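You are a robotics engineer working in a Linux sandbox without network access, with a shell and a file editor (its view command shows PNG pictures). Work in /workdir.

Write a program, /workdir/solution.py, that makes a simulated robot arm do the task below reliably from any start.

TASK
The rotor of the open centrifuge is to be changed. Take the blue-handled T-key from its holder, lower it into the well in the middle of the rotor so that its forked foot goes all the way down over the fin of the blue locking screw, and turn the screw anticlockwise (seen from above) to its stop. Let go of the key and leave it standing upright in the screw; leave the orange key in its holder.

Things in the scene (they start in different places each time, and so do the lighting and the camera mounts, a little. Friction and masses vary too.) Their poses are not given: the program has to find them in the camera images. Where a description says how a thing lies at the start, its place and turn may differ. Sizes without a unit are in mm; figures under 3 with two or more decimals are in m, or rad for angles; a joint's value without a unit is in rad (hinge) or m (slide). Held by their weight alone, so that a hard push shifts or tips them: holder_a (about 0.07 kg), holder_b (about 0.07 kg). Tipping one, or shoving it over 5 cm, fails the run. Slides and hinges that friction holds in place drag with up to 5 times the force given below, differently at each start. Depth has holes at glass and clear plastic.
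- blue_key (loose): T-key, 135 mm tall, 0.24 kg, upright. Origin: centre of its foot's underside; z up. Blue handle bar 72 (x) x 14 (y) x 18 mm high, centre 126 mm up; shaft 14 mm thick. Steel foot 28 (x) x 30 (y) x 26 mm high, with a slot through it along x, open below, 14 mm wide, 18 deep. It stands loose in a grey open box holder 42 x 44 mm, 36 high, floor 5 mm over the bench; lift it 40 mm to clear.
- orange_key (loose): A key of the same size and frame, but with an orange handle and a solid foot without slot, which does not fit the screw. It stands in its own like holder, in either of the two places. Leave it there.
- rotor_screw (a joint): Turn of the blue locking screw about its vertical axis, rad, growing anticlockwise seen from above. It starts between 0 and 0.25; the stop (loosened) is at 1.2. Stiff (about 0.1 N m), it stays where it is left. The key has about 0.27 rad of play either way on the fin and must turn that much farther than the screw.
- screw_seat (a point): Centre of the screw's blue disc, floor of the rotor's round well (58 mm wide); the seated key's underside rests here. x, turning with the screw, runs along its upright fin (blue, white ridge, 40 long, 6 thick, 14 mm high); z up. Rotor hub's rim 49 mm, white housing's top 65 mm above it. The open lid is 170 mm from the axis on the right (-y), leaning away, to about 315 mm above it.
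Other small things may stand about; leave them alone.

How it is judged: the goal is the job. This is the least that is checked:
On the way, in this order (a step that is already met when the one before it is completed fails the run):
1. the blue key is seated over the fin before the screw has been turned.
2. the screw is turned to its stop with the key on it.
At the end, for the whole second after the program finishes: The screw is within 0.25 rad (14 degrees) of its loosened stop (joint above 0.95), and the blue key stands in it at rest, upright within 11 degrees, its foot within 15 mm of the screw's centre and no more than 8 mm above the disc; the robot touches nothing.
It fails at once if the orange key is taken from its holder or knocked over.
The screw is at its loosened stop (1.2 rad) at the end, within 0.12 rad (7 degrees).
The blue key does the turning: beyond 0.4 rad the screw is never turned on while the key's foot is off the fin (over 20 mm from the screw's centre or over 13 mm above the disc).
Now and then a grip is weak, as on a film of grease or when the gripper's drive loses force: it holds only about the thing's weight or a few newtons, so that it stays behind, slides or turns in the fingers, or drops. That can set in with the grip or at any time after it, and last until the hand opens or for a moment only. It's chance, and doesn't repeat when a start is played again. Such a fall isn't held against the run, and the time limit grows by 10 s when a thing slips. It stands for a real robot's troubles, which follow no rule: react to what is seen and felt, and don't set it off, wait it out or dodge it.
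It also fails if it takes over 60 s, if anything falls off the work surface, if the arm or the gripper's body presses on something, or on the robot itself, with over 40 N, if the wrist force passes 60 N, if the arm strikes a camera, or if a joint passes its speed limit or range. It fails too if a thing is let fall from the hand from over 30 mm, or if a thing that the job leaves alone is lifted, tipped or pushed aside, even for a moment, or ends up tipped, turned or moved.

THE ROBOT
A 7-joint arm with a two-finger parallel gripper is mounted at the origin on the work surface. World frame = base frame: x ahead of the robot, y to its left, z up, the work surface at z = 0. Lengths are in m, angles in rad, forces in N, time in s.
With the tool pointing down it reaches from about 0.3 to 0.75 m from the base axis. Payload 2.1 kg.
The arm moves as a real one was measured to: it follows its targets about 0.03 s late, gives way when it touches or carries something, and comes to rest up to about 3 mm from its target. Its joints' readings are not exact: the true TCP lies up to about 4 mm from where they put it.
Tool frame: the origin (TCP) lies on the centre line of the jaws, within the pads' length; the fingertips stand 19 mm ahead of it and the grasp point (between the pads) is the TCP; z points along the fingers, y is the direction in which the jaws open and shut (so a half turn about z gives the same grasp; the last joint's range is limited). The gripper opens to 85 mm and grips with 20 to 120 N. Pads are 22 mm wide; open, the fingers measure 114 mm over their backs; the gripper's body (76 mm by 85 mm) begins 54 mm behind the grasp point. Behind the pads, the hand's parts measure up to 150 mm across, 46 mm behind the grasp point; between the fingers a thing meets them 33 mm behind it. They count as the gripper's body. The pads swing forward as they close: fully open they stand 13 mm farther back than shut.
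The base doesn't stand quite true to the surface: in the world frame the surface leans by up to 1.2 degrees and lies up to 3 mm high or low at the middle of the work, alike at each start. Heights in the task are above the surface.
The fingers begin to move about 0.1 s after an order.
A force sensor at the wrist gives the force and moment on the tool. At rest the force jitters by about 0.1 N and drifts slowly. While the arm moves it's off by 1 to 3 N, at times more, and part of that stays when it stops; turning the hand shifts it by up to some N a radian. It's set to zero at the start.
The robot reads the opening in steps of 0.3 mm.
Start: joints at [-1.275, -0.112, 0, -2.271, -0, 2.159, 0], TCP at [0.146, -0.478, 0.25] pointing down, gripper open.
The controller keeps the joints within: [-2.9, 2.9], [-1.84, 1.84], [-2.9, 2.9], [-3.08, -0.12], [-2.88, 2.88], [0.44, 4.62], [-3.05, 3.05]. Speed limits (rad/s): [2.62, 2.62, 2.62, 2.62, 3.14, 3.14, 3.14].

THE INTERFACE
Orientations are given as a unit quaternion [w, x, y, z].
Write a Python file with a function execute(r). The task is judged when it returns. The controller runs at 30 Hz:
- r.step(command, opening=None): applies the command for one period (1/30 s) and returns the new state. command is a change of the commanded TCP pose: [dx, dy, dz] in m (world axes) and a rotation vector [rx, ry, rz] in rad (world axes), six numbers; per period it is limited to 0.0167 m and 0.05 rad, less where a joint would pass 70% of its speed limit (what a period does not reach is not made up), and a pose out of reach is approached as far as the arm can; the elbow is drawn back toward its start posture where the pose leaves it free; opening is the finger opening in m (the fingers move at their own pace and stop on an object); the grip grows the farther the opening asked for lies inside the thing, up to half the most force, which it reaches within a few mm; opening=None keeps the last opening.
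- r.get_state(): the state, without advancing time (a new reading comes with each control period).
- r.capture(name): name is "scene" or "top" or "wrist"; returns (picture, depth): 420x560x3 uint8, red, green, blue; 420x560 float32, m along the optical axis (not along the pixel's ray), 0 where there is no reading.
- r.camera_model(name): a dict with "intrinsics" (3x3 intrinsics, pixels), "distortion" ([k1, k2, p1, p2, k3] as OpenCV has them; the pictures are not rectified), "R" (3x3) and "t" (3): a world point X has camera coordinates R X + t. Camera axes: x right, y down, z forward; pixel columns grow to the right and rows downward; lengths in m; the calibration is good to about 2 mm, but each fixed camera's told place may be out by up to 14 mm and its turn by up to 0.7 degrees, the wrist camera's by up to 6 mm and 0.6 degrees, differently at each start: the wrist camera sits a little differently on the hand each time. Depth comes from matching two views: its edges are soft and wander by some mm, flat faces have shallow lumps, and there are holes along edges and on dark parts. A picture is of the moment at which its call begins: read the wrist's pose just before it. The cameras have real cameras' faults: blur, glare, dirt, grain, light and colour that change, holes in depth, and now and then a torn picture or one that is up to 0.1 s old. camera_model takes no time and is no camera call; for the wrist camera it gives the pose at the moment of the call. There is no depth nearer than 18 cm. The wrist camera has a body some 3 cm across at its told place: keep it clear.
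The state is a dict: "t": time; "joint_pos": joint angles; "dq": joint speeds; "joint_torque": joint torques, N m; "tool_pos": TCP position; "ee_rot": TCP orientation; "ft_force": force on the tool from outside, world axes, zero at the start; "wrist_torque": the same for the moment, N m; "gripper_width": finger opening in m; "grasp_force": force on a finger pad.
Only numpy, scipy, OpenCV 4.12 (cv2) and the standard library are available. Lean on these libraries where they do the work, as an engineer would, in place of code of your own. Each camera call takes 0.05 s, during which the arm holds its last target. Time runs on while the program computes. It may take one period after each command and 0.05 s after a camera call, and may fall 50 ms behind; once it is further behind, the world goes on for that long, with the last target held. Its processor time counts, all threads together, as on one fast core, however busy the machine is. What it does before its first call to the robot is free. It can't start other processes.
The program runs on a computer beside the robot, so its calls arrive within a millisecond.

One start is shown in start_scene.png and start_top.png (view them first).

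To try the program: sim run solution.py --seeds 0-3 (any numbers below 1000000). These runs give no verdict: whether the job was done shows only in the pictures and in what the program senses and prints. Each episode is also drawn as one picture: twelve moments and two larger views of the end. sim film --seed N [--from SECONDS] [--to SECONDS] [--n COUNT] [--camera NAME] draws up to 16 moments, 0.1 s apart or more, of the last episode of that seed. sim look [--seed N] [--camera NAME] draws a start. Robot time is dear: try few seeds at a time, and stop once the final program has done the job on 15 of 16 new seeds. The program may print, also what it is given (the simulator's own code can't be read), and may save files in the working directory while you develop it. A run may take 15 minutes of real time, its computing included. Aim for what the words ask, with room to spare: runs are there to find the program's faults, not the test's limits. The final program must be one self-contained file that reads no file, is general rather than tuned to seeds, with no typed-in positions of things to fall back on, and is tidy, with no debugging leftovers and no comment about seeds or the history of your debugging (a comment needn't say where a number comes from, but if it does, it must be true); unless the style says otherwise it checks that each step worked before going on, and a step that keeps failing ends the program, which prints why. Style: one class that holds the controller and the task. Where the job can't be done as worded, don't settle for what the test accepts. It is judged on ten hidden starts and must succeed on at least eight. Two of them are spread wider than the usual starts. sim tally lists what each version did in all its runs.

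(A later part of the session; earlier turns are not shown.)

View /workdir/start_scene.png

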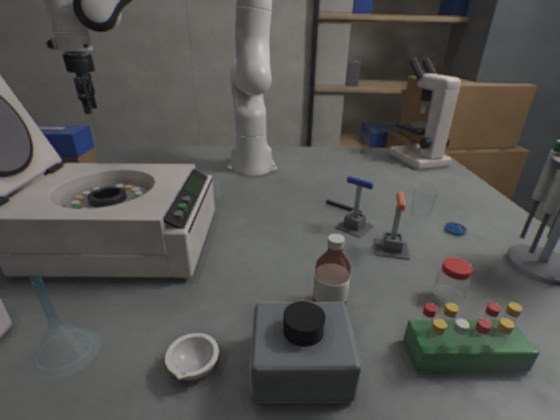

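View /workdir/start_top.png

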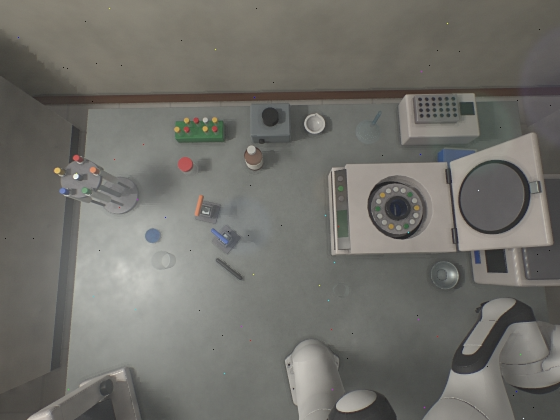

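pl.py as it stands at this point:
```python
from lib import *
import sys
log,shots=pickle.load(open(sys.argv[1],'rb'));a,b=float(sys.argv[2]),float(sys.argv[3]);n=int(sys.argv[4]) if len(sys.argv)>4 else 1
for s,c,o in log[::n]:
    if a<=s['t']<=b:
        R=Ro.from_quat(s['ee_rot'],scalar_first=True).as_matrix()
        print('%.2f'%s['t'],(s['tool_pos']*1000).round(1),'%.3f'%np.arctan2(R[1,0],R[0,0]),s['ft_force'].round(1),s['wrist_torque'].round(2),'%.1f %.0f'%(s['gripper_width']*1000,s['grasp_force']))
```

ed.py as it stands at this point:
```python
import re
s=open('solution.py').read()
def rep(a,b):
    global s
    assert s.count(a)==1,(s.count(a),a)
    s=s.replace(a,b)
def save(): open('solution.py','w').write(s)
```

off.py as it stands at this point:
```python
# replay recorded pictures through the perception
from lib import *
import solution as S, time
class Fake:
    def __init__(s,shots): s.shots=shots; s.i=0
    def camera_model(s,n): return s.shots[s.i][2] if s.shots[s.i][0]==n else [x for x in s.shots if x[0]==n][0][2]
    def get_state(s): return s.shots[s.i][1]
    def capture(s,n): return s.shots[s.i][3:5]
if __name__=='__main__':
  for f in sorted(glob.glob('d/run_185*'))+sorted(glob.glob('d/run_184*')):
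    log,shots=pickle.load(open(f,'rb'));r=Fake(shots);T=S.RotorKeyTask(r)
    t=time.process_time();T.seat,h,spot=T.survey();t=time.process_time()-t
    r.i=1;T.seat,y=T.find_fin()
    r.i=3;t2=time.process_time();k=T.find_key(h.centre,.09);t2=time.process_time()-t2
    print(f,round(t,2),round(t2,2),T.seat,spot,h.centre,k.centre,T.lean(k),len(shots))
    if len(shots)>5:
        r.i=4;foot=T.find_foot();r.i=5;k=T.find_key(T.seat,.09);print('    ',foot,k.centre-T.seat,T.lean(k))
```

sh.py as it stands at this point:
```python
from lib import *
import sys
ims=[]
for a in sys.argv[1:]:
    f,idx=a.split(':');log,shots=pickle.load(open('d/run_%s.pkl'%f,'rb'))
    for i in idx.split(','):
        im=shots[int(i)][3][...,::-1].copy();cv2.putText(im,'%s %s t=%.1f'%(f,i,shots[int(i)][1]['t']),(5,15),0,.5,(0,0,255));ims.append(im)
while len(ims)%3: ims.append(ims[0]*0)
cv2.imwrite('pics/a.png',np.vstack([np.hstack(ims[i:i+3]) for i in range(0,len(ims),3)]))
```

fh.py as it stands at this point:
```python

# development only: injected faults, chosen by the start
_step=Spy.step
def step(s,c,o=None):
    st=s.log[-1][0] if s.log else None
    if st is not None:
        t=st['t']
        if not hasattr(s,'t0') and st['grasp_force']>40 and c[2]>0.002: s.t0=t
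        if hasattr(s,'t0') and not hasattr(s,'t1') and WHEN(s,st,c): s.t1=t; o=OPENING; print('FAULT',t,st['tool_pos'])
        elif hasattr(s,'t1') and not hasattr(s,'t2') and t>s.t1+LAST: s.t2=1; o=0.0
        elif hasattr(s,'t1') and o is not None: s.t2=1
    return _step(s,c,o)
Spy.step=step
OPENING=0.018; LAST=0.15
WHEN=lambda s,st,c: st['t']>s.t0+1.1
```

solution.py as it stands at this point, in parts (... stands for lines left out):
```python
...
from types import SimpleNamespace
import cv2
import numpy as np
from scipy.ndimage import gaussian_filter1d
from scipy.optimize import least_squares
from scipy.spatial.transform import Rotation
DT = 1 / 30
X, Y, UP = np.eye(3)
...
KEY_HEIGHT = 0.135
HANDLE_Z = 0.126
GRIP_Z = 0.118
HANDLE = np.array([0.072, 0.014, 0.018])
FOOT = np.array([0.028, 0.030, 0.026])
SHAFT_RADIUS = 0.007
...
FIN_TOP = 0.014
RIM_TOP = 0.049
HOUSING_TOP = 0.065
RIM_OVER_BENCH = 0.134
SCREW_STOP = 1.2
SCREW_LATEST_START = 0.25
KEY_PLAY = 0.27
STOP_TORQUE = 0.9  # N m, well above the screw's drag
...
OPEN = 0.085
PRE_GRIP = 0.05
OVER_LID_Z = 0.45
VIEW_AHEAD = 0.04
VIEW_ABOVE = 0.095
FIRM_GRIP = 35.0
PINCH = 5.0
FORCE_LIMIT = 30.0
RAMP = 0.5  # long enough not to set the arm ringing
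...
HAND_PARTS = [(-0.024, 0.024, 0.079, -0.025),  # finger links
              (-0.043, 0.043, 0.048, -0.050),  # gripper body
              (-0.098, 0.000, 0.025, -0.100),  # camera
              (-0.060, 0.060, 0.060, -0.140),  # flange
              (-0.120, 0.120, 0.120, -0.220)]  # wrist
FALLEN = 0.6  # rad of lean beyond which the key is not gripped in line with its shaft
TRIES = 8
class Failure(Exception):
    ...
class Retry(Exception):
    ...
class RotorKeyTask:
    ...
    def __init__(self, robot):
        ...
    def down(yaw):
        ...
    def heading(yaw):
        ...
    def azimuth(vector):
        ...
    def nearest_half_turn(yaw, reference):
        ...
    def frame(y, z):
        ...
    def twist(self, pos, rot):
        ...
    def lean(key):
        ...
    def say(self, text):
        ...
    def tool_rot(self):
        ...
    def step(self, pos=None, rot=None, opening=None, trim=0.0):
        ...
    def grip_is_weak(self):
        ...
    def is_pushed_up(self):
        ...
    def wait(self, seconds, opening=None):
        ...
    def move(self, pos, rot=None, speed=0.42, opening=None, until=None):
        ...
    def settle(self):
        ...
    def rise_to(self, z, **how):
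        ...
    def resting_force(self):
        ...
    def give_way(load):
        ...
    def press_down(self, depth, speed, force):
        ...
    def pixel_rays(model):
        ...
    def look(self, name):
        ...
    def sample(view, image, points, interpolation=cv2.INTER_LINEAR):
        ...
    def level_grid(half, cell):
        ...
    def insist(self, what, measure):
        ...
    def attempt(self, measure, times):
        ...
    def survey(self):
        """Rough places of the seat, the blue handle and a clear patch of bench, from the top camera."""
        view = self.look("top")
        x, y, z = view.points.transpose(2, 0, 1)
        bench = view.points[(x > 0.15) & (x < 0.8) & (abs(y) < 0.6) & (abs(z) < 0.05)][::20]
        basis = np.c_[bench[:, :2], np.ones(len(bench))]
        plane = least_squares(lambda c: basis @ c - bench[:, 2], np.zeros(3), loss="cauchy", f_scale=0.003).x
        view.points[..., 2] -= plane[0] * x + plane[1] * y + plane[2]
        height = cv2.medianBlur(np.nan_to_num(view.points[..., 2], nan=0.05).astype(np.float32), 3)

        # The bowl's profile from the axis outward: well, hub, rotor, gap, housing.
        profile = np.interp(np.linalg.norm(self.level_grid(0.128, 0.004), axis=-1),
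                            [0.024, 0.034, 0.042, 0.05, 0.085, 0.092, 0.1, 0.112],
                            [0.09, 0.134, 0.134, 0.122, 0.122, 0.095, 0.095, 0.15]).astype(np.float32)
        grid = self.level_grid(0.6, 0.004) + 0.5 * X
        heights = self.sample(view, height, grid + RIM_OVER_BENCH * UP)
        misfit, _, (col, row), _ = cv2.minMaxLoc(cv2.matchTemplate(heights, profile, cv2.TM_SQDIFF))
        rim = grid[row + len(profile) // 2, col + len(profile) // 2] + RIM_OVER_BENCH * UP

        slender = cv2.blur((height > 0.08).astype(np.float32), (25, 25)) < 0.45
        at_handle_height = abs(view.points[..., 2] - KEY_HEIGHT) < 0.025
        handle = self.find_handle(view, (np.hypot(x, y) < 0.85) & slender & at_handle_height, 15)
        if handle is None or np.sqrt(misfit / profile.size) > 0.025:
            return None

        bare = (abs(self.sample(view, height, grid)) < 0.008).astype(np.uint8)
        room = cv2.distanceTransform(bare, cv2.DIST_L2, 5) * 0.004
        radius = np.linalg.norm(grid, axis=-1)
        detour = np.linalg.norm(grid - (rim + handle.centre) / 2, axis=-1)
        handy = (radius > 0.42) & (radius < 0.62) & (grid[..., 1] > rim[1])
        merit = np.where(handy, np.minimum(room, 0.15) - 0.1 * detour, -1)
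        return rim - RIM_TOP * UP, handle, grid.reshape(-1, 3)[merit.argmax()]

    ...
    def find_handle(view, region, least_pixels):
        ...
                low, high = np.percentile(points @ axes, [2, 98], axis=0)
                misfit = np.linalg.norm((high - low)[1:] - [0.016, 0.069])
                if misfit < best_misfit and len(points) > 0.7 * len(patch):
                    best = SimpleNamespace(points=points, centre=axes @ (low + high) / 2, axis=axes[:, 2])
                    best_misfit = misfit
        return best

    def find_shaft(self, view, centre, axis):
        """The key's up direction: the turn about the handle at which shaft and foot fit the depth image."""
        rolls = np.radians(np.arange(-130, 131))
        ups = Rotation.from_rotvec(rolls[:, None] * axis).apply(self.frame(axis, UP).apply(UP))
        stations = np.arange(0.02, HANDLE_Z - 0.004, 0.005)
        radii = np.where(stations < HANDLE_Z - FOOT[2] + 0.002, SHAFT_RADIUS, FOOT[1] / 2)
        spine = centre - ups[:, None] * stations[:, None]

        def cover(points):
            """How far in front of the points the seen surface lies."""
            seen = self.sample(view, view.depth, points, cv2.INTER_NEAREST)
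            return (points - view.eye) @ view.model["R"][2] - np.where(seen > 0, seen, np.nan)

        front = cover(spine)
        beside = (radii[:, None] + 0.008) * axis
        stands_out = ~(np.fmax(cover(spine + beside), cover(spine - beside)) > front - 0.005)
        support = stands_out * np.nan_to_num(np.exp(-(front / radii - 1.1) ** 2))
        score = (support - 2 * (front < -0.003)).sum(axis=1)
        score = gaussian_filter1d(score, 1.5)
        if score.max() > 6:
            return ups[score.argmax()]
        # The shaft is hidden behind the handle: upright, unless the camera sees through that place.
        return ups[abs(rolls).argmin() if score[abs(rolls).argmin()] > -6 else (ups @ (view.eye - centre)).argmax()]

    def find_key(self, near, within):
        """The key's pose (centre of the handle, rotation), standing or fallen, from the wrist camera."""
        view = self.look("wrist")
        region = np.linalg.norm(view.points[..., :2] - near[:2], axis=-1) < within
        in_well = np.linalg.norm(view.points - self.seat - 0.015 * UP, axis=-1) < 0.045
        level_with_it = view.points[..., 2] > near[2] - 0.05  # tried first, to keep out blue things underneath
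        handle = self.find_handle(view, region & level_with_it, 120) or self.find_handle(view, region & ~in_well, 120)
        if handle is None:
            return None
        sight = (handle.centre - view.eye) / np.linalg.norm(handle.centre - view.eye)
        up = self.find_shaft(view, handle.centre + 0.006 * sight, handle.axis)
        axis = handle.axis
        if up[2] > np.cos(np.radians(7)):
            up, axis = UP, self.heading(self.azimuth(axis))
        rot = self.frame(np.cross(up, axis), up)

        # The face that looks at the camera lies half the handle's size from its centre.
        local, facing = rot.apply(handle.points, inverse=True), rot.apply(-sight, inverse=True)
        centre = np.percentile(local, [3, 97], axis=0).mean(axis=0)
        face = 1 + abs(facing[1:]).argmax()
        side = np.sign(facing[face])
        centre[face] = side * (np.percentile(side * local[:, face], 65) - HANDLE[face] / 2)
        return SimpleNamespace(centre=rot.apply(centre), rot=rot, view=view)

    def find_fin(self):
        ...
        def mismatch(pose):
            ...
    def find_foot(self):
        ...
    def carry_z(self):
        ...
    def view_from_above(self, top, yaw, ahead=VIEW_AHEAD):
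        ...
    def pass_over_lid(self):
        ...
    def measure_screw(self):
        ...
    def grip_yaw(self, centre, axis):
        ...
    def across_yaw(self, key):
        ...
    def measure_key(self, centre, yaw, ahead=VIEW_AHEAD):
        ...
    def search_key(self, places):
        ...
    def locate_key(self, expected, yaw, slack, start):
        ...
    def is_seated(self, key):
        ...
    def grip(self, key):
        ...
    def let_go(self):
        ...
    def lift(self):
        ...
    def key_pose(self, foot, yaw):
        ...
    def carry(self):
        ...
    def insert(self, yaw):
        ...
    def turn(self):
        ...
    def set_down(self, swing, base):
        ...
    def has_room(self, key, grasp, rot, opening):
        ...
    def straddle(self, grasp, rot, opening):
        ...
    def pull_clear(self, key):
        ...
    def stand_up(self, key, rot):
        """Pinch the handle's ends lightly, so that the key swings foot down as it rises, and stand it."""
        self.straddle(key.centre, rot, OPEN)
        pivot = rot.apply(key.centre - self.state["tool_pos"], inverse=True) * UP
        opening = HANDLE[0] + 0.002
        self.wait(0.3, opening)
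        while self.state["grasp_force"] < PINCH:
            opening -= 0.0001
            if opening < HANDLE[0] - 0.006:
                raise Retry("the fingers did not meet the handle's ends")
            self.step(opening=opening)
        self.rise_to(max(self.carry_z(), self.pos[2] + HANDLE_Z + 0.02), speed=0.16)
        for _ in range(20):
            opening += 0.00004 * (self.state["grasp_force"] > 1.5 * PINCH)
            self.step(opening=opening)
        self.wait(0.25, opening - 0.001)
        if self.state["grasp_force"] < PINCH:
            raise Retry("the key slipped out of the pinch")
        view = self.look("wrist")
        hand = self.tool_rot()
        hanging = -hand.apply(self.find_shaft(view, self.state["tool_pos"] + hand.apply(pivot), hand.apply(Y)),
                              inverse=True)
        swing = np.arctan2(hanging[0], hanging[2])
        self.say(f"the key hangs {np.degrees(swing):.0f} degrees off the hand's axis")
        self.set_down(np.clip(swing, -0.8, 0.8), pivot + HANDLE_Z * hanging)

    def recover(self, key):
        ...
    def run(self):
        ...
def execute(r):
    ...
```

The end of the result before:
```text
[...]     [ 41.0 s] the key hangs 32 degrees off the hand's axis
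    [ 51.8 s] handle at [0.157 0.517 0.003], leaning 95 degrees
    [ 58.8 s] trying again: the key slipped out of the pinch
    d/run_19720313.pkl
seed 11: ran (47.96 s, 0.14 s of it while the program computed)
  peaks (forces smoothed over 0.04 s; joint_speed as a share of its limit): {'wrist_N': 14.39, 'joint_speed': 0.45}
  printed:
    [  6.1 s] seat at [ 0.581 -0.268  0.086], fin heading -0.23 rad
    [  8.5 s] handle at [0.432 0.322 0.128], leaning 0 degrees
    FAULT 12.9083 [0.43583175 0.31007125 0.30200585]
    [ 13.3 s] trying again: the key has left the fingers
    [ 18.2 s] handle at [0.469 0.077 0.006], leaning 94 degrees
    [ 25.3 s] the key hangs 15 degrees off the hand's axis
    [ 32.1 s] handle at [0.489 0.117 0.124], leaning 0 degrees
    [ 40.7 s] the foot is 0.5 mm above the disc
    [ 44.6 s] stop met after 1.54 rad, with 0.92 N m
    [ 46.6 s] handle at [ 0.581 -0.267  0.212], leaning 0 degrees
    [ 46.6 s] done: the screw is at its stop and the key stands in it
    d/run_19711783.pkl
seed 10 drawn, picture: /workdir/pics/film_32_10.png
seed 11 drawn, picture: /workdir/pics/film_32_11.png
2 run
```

```bash
cd /workdir; python3 sh.py 19720313:5,6,7 19711783:5,6,7 19338103:7,7,7; python3 pl.py d/run_19720313.pkl 18 23.2 6
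```

View /workdir/pics/a.png

```text
18.07 [557.8 142.1  17.7] 0.454 [ 0.1 -0.4  0.1] [0.02 0.08 0.01] 84.9 0
18.27 [557.7 142.   11. ] 0.454 [ 0.1 -0.6  0.1] [-0.01  0.1   0.  ] 84.9 0
18.48 [558.2 142.2   5.9] 0.452 [ 0.  -0.5  0.4] [ 0.03  0.13 -0.01] 84.9 0
18.68 [559.4 142.4   7.2] 0.452 [ 0.  -0.5 -1.1] [-0.    0.1   0.01] 84.9 0
18.88 [559.8 142.6  12.9] 0.452 [ 0.6 -0.2  0.1] [0.02 0.07 0.  ] 77.3 0
19.07 [558.5 142.1  11.9] 0.452 [ 0.1 -0.4 -0. ] [0.03 0.09 0.01] 73.9 0
19.27 [558.5 142.1  11.9] 0.453 [ 0.2 -0.4 -0. ] [0.01 0.09 0.02] 73.6 0
19.48 [558.6 142.1  11.9] 0.453 [ 0.2 -0.4  0. ] [0.01 0.09 0.01] 73.0 0
19.68 [558.5 142.1  11.9] 0.453 [-0.  -0.3 -0. ] [0.03 0.11 0.03] 72.2 0
19.88 [558.6 142.2  12. ] 0.453 [-0.6 -0.4  1.9] [-0.01  0.3  -0.  ] 71.9 8
20.07 [559.7 142.3  14.5] 0.452 [ 0.1 -0.5 -3.6] [ 0.05  0.   -0.  ] 71.6 12
20.27 [560.9 142.4  39.2] 0.452 [ 0.8  0.3 -3.3] [ 0.07 -0.03  0.01] 71.6 12
20.48 [560.4 142.4  73.2] 0.452 [ 0.2 -0.9 -2. ] [ 0.07 -0.01  0.01] 71.6 12
20.68 [559.8 142.1 103.2] 0.452 [ 0.8 -0.4 -3.1] [ 0.07 -0.02  0.01] 71.6 12
20.88 [559.7 142.1 135.7] 0.452 [ 0.1 -0.8 -2.3] [0.07 0.01 0.01] 71.6 12
21.07 [559.8 142.  166.9] 0.452 [ 0.2 -0.3 -2. ] [ 0.07 -0.    0.01] 71.6 12
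21.27 [559.7 142.  198.8] 0.452 [-0.3 -0.5 -2.2] [ 0.09 -0.01  0.01] 71.6 12
21.48 [559.7 142.  230.3] 0.452 [ 0.8  0.  -2.7] [ 0.08 -0.01  0.01] 71.6 12
21.68 [559.7 142.  262. ] 0.452 [ 0.3  0.3 -2.6] [0.08 0.   0.01] 71.6 12
21.88 [559.5 142.  290.9] 0.452 [ 0.1 -0.7 -1.4] [ 0.07 -0.    0.02] 71.6 12
22.07 [559.4 141.9 301.1] 0.452 [ 0.  -0.5 -2. ] [0.07 0.   0.01] 71.6 12
22.27 [559.2 141.9 301. ] 0.452 [ 0.2 -0.4 -2.5] [ 0.08 -0.01  0.02] 71.6 12
22.48 [559.2 141.9 301. ] 0.452 [-0.2 -0.7 -2. ] [0.01 0.13 0.01] 71.9 6
22.68 [558.8 141.7 300.8] 0.452 [ 0.7 -0.3 -2.9] [ 0.07 -0.01  0.01] 71.9 3
22.88 [558.8 141.9 300.8] 0.452 [ 0.6 -0.4 -2.3] [0.06 0.02 0.02] 71.9 2
23.12 [558.6 141.8 300.7] 0.452 [ 0.6 -0.4 -2. ] [0.04 0.01 0.01] 71.3 21
```

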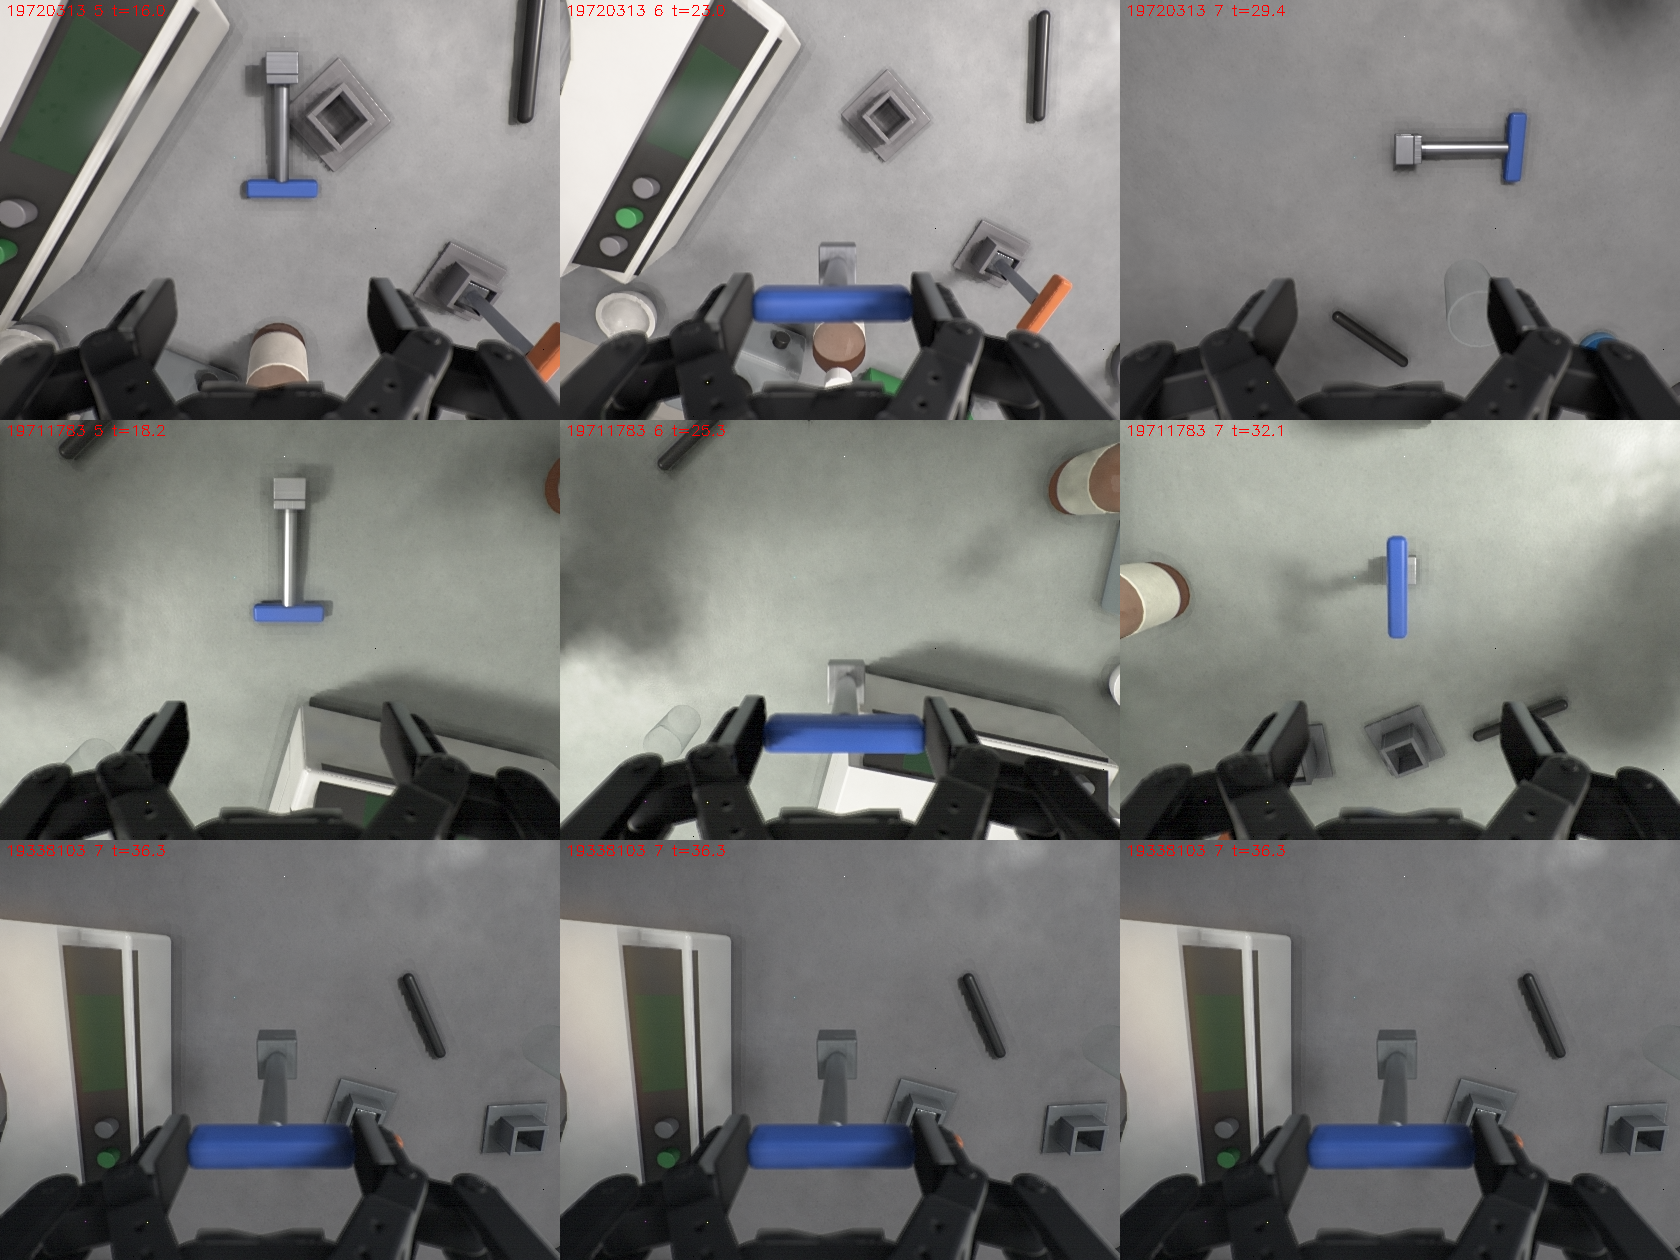

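```bash
cd /workdir; cat > e5.py <<'E'
import ed
from ed import rep,save
rep('''        for _ in range(20):
            opening += 0.00004 * (self.state["grasp_force"] > 1.5 * PINCH)
            self.step(opening=opening)
''','''        self.wait(0.3)
''')
rep("def find_shaft(self, view, centre, axis):","def find_shaft(self, view, centre, axis, least_support):")
rep("if score.max() > 6:","if score.max() > least_support:")
rep("handle.centre + 0.006 * sight, handle.axis)","handle.centre + 0.006 * sight, handle.axis, 6)")
rep('''        hanging = -hand.apply(self.find_shaft(view, self.state["tool_pos"] + hand.apply(pivot), hand.apply(Y)),
                              inverse=True)
''','''        up = self.find_shaft(view, self.state["tool_pos"] + hand.apply(pivot), hand.apply(Y), 1)
        hanging = hand.apply(-up, inverse=True)
''')
rep("(radius > 0.42)","(radius > 0.41)")
rep("np.minimum(room, 0.15) - 0.1 * detour","np.minimum(room, 0.13) - 0.1 * detour")
save()
E
python3 e5.py; cat > t4.py <<'E'
from off import *
og=S.gaussian_filter1d
def g(s,w):
    s=og(s,w);print(s.max().round(1), s.argmax()-130); return s
S.gaussian_filter1d=g
for f,i,pv in [('19720313',6,.008),('19711783',6,.009),('19338103',7,.008),('18979053',6,0),('18983382',6,.009)]:
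    log,shots=pickle.load(open('d/run_%s.pkl'%f,'rb'));r=Fake(shots);T=S.RotorKeyTask(r);r.i=i
    v=T.look('wrist');h=T.tool_rot();up=T.find_shaft(v,T.state['tool_pos']+h.apply([0,0,pv]),h.apply(S.Y),1);a=h.apply(-up,inverse=True);print(f,np.degrees(np.arctan2(a[0],a[2])))
E
python3 t4.py
mk(){ (cat faults.py; echo "$2") > $1; cat solution.py devtail.py $1 > dev_$1; }
mk fh.py "WHEN=lambda s,st,c: st['t']>s.t0+1.1"
mk fi.py "WHEN=lambda s,st,c: st['t']>s.t0+1.2 and -0.005<c[1]<0 and st['tool_pos'][1]<0.0"
sim run dev_fh.py --seeds 10;  sim run dev_fi.py --seeds 12-13
```

```text
3.6 21
19720313 21.097148417805744
1.1 25
19711783 24.877442653215972
11.3 1
19338103 1.000850723771368
9.5 -31
18979053 -30.812650013231693
2.6 17
18983382 17.383680827686092
seed 10: stopped at 60.00 s: out of time (60.0 s, 0.11 s of it while the program computed)
  peaks (forces smoothed over 0.04 s; joint_speed as a share of its limit): {'wrist_N': 11.23, 'joint_speed': 0.74}
  printed:
    [  6.1 s] seat at [ 0.554 -0.199  0.084], fin heading -0.05 rad
    [  7.9 s] handle at [0.467 0.143 0.128], leaning 0 degrees
    FAULT 12.275 [0.4695     0.13153751 0.30103829]
    [ 12.6 s] trying again: the key has left the fingers
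    [ 16.4 s] handle at [0.567 0.164 0.005], leaning 98 degrees
    [ 23.1 s] the key hangs -0 degrees off the hand's axis
    [ 31.2 s] handle at [0.619 0.231 0.004], leaning 95 degrees
    [ 37.8 s] the key hangs -43 degrees off the hand's axis
    [ 45.7 s] handle at [0.575 0.23  0.122], leaning 0 degrees
    [ 57.5 s] the foot is 0.5 mm above the disc
    d/run_19805412.pkl
seed 10 drawn, picture: /workdir/pics/film_33_10.png
1 run
seed 12: ran (39.08 s, 0.17 s of it while the program computed)
  peaks (forces smoothed over 0.04 s; joint_speed as a share of its limit): {'wrist_N': 16.14, 'joint_speed': 0.54}
  printed:
    [  6.2 s] seat at [ 0.443 -0.019  0.089], fin heading -0.09 rad
    [  8.3 s] handle at [0.647 0.31  0.134], leaning 0 degrees
    FAULT 14.075 [ 0.45336512 -0.00298955  0.30736202]
    [ 14.5 s] trying again: the key has left the fingers
    [ 18.5 s] handle at [ 0.411 -0.099  0.186], leaning 57 degrees
    Stopped: cannot find the blue key
    d/run_19845682.pkl
seed 13: ran (50.46 s, 0.12 s of it while the program computed)
  peaks (forces smoothed over 0.04 s; joint_speed as a share of its limit): {'wrist_N': 9.65, 'joint_speed': 0.48}
  printed:
    [  6.2 s] seat at [ 0.544 -0.117  0.088], fin heading -0.11 rad
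    [  8.5 s] handle at [0.623 0.322 0.132], leaning 0 degrees
    FAULT 14.325 [ 0.54555744 -0.10472867  0.3050946 ]
    [ 14.7 s] trying again: the key has left the fingers
    [ 19.1 s] handle at [ 0.538 -0.212  0.159], leaning 78 degrees
    [ 24.5 s] the key hangs -24 degrees off the hand's axis
    [ 31.5 s] handle at [0.476 0.256 0.127], leaning 0 degrees
    [ 43.2 s] the foot is 0.3 mm above the disc
    [ 47.1 s] stop met after 1.53 rad, with 0.91 N m
    [ 49.1 s] handle at [ 0.544 -0.116  0.214], leaning 0 degrees
    [ 49.1 s] done: the screw is at its stop and the key stands in it
    d/run_19850550.pkl
seed 12 drawn, picture: /workdir/pics/film_35_12.png
seed 13 drawn, picture: /workdir/pics/film_35_13.png
2 run
```

```bash
cd /workdir; python3 sh.py 19805412:5,6,7,8,9,9 19845682:4,5,6 19850550:5,6,7; python3 pl.py d/run_19805412.pkl 19 27.5 6; echo; python3 pl.py d/run_19845682.pkl 18.5 30 8
```

View /workdir/pics/a.png

```text
19.04 [567.1 163.1   6.2] 0.389 [-0.  -0.4 -0.3] [0.02 0.09 0.  ] 84.9 0
19.24 [568.5 163.1  12. ] 0.389 [ 0.3 -0.5  0.7] [0.01 0.09 0.01] 84.9 0
19.44 [567.1 162.8  11.6] 0.389 [ 0.1 -0.5 -0.3] [0.01 0.11 0.01] 73.9 0
19.64 [567.1 162.8  11.6] 0.389 [ 0.2 -0.5 -0.1] [0.02 0.08 0.01] 73.6 0
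19.84 [567.1 162.8  11.6] 0.389 [ 0.2 -0.5 -0.1] [0.01 0.1  0.01] 73.0 0
20.04 [567.1 162.7  11.6] 0.389 [ 0.1 -0.6 -0.2] [-0.    0.06  0.01] 72.5 0
20.24 [567.2 162.6  11.6] 0.389 [-0.5 -0.9  1.9] [-0.11  0.27  0.  ] 71.9 3
20.44 [567.5 162.7  12.2] 0.389 [-0.5 -0.9 -1.7] [-0.05  0.19  0.01] 71.6 12
20.64 [569.3 163.3  27.8] 0.389 [ 0.6 -0.9 -4.3] [ 0.08 -0.04  0.01] 71.6 12
20.84 [569.1 163.1  62.6] 0.389 [ 0.2 -0.7 -2.5] [ 0.03 -0.03  0.02] 71.6 12
21.04 [568.6 163.   92.6] 0.389 [ 0.4 -0.4 -2.6] [ 0.05 -0.03  0.02] 71.6 12
21.24 [568.3 162.9 125. ] 0.389 [-0.2 -0.2 -2.4] [ 0.06 -0.01 -0.  ] 71.6 12
21.44 [568.3 162.9 156.4] 0.389 [ 0.4  0.3 -3. ] [ 0.07 -0.01  0.02] 71.6 12
21.64 [568.3 162.9 188.2] 0.389 [-0.5 -0.3 -2.7] [ 0.07 -0.02  0.01] 71.6 12
21.84 [568.2 162.8 219.8] 0.389 [ 0.6 -0.4 -2.9] [ 0.07 -0.02  0.02] 71.6 12
22.04 [568.3 162.8 251.5] 0.389 [ 0.1 -0.5 -2.5] [ 0.07 -0.02  0.01] 71.6 12
22.24 [568.2 162.8 282.5] 0.389 [ 0.1 -0.6 -1.7] [ 0.07 -0.01  0.01] 71.6 12
22.44 [567.9 162.8 300.3] 0.389 [ 0.2 -0.4 -1.6] [ 0.06 -0.01  0.02] 71.6 12
22.64 [567.8 162.7 301.1] 0.389 [ 0.4 -0.6 -2.4] [ 0.08 -0.03  0.02] 71.6 12
22.84 [567.8 162.7 301.1] 0.389 [ 0.2 -0.5 -2.4] [ 0.07 -0.01  0.02] 71.6 12
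23.04 [567.8 162.7 301.1] 0.389 [ 0.2 -0.4 -2.4] [ 0.07 -0.02  0.01] 71.1 36
23.29 [567.5 164.3 301. ] 0.390 [ 0.1 -2.  -2.2] [-0.09  0.02  0.01] 71.1 36
23.49 [571.6 196.1 300.9] 0.385 [ 0.1 -0.6 -2.1] [ 0.03 -0.01  0.02] 71.1 36
23.69 [577.2 230.7 299.3] 0.380 [ 0.7  2.4 -2.4] [ 0.34 -0.04  0.01] 71.1 36
23.89 [578.9 228.4 299.7] 0.375 [ 0.7 -0.9 -1.2] [ 0.01 -0.1   0.02] 71.1 36
24.09 [576.8 228.5 275.9] 0.377 [ 0.2 -0.4  0.1] [0.05 0.01 0.01] 71.1 36
24.29 [577.1 228.5 216.7] 0.376 [ 1.4 -1.3 -2.4] [ 0.05 -0.02  0.02] 71.1 36
24.49 [577.  228.6 165.5] 0.378 [-0.2 -1.1 -2.9] [ 0.06 -0.01  0.02] 71.1 36
24.69 [577.8 228.7 146.6] 0.378 [ 0.3 -0.4 -3.2] [ 0.05 -0.04  0.01] 71.1 36
24.89 [578.3 228.9 148.2] 0.378 [ 0.3 -0.2 -1.7] [ 0.08 -0.05  0.01] 71.1 36
25.09 [577.4 228.4 140.7] 0.378 [ 0.2 -0.4 -2.4] [ 0.07 -0.02  0.01] 71.1 36
25.29 [577.6 228.5 133.6] 0.378 [ 0.2 -0.3 -2.2] [ 0.07 -0.02  0.01] 71.1 36
25.49 [577.5 228.4 126.9] 0.378 [ 0.1 -0.5 -1.6] [ 0.05 -0.01  0.  ] 71.1 36
25.69 [577.9 228.5 120.2] 0.378 [ 0.5 -0.1  0.6] [0.02 0.04 0.01] 71.1 36
25.89 [578.3 228.7 119.7] 0.378 [-0.4 -0.7  0.4] [-0.1   0.44 -0.01] 71.1 36
26.09 [578.3 228.5 121.1] 0.378 [ 0.2 -0.3 -0. ] [0.03 0.1  0.01] 83.2 0
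26.29 [578.3 228.5 121.1] 0.378 [ 0.1 -0.3  0.1] [0.01 0.09 0.01] 84.9 0
26.49 [578.7 228.5 121.9] 0.378 [ 0.1 -0.5 -1. ] [0.02 0.1  0.01] 84.9 0
26.69 [579.6 228.7 142.7] 0.378 [ 0.8 -0.8 -0.3] [0.02 0.08 0.01] 84.9 0
26.89 [578.3 228.4 168.3] 0.377 [ 0.4 -0.7  1.3] [0.02 0.1  0.01] 84.9 0
27.09 [577.7 227.8 166.3] 0.367 [ 0.1 -0.4 -0.6] [0.04 0.1  0.01] 84.9 0
27.29 [580.3 225.5 169.5] 0.249 [0.6 0.3 0.1] [ 0.04  0.07 -0.  ] 84.9 0
27.49 [582.2 219.9 178.7] 0.025 [ 0.2 -0.2  0.5] [0.04 0.08 0.01] 84.9 0

18.69 [409.9 -98.  290.1] -1.157 [-0.3 -0.4  0.4] [-0.   -0.   -0.01] 81.5 0
18.96 [413.1 -93.  290.7] -1.260 [ 0.  -0.2  0. ] [ 0.08 -0.02 -0.  ] 43.7 0
19.23 [415.4 -83.5 290.5] -1.432 [-0.7  0.1  0.2] [ 0.28 -0.02 -0.01] 42.0 0
19.49 [419.3 -75.4 289.8] -1.608 [-0.4  0.2  0.2] [ 0.41 -0.11 -0.  ] 42.0 0
19.76 [422.7 -67.2 289.6] -1.793 [-0.2 -0.5  0. ] [ 0.54 -0.22 -0.  ] 42.0 0
20.02 [427.2 -60.7 289. ] -1.947 [0.4 1.  0.1] [ 0.65 -0.32 -0.  ] 42.0 0
20.29 [428.2 -59.5 289.8] -1.972 [-0.   0.1  0.5] [ 0.62 -0.31  0.01] 42.0 0
20.56 [428.5 -55.3 263.3] -1.971 [0.1 0.1 1.6] [ 0.57 -0.3   0.  ] 42.0 0
20.82 [431.6 -48.1 202.2] -1.970 [-0.2 -0.3 -0.9] [ 0.68 -0.34 -0.  ] 42.0 0
21.09 [433.8 -45.8 182.2] -1.971 [-0.1  0.3  0.4] [ 0.62 -0.32  0.01] 42.0 0
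21.36 [434.  -46.3 182.6] -1.973 [-0.2  0.3  0.3] [ 0.61 -0.31  0.02] 42.0 0
21.62 [433.3 -46.3 178.8] -1.974 [-0.6 -0.1  0.8] [ 0.62 -0.3   0.  ] 42.0 0
21.89 [433.7 -46.5 168.4] -1.974 [-0.2  0.2  0.2] [ 0.63 -0.31 -0.  ] 42.0 0
22.16 [433.5 -46.4 159.1] -1.973 [-0.4  0.3  0.2] [ 0.63 -0.31  0.  ] 42.0 0
22.43 [433.5 -46.3 152.1] -1.974 [-0.5 -0.2  2.4] [ 0.18 -0.15 -0.  ] 42.0 1
22.69 [435.1 -47.2 156.2] -1.976 [-0.1  0.2  0.1] [ 0.62 -0.3   0.02] 42.0 0
22.96 [433.6 -46.8 158.2] -1.976 [0.3 0.1 2.7] [ 0.29 -0.43  0.36] 13.8 8
23.23 [433.  -46.6 158.3] -1.974 [-2.4  1.3  1.8] [ 0.67  0.34 -0.31] 11.3 61
23.49 [434.3 -48.3 181.1] -1.976 [-0.6 -0.7 -4.4] [ 1.01 -0.41 -0.01] 11.3 60
23.76 [434.  -46.4 228.7] -1.977 [-0.3  0.2 -0.2] [ 0.8  -0.31 -0.02] 11.3 60
24.02 [432.9 -43.4 225.6] -1.935 [ 0.4 -0.8 -1.9] [ 0.85 -0.49  0.06] 11.3 60
24.29 [412.  -10.9 226.6] -1.647 [ 0.5 -0.7 -2. ] [ 0.99 -0.36  0.04] 11.0 61
24.56 [382.7  29.2 226.7] -1.282 [-0.2 -0.1 -1.5] [ 0.96 -0.11  0.01] 11.0 61
24.82 [353.6  70.3 226.9] -0.934 [-0.3  0.3 -2.2] [0.95 0.08 0.  ] 11.0 61
25.09 [324.7 110.9 227. ] -0.605 [-0.8 -0.6 -1.4] [0.84 0.21 0.01] 11.0 61
25.36 [295.6 151.4 227.1] -0.288 [ 0.9 -1.2 -2.2] [ 0.69  0.35 -0.01] 11.0 61
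25.62 [266.7 191.9 227.1] 0.022 [ 0.5 -0.5 -1.3] [ 0.54  0.4  -0.01] 11.0 61
25.89 [237.7 232.2 226.9] 0.330 [-0.4  0.7 -2.3] [ 0.39  0.37 -0.  ] 11.0 61
26.16 [208.3 271.5 227.4] 0.641 [ 1.2 -0.4 -1.4] [ 0.18  0.33 -0.01] 11.0 61
26.43 [180.1 311.8 227. ] 0.949 [ 0.2  0.7 -2.8] [ 0.09  0.23 -0.  ] 11.0 61
26.69 [165.6 334.3 226.6] 1.107 [ 0.1  0.7 -1.8] [ 0.08  0.16 -0.  ] 11.0 61
26.96 [165.  334.4 222.9] 1.113 [ 0.2 -0.1  0.1] [ 0.    0.11 -0.  ] 11.0 61
27.23 [163.9 333.1 163.8] 1.113 [-0.5  0.1 -1.3] [-0.02  0.12 -0.01] 11.0 61
27.49 [164.2 333.1  85.7] 1.113 [-0.3  0.1 -1.9] [-0.    0.13 -0.  ] 11.0 61
27.76 [166.7 335.7  44.4] 1.112 [-1.4 -2.7  9.8] [-0.3   0.09 -0.04] 11.0 62
28.02 [166.6 336.4  43.6] 1.112 [-2.5 -6.3 23.4] [-1.14  0.39 -0.05] 11.0 64
28.29 [166.3 336.5  45.4] 1.113 [ 0.4 -0.1  0.7] [-0.03  0.11 -0.  ] 19.2 0
28.56 [165.5 335.1  44. ] 1.113 [0.3 0.1 0.2] [-0.03  0.11 -0.01] 49.9 0
28.82 [165.9 336.5  50.2] 1.113 [ 0.  -0.1 -1.5] [-0.04  0.11 -0.  ] 49.9 0
29.09 [165.7 337.   88.4] 1.114 [0.3 0.2 1.4] [-0.04  0.11 -0.01] 49.9 0
29.36 [166.1 337.6  91.5] 1.114 [-0.1 -1.  -1. ] [-0.12  0.16 -0.01] 49.9 0
29.62 [184.  374.5 151.9] 1.114 [ 0.1 -0.9 -0.9] [-0.05  0.13  0.  ] 49.9 0
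29.89 [203.2 413.1 221.9] 1.114 [0.1 0.7 2. ] [0.04 0.06 0.  ] 49.9 0
```

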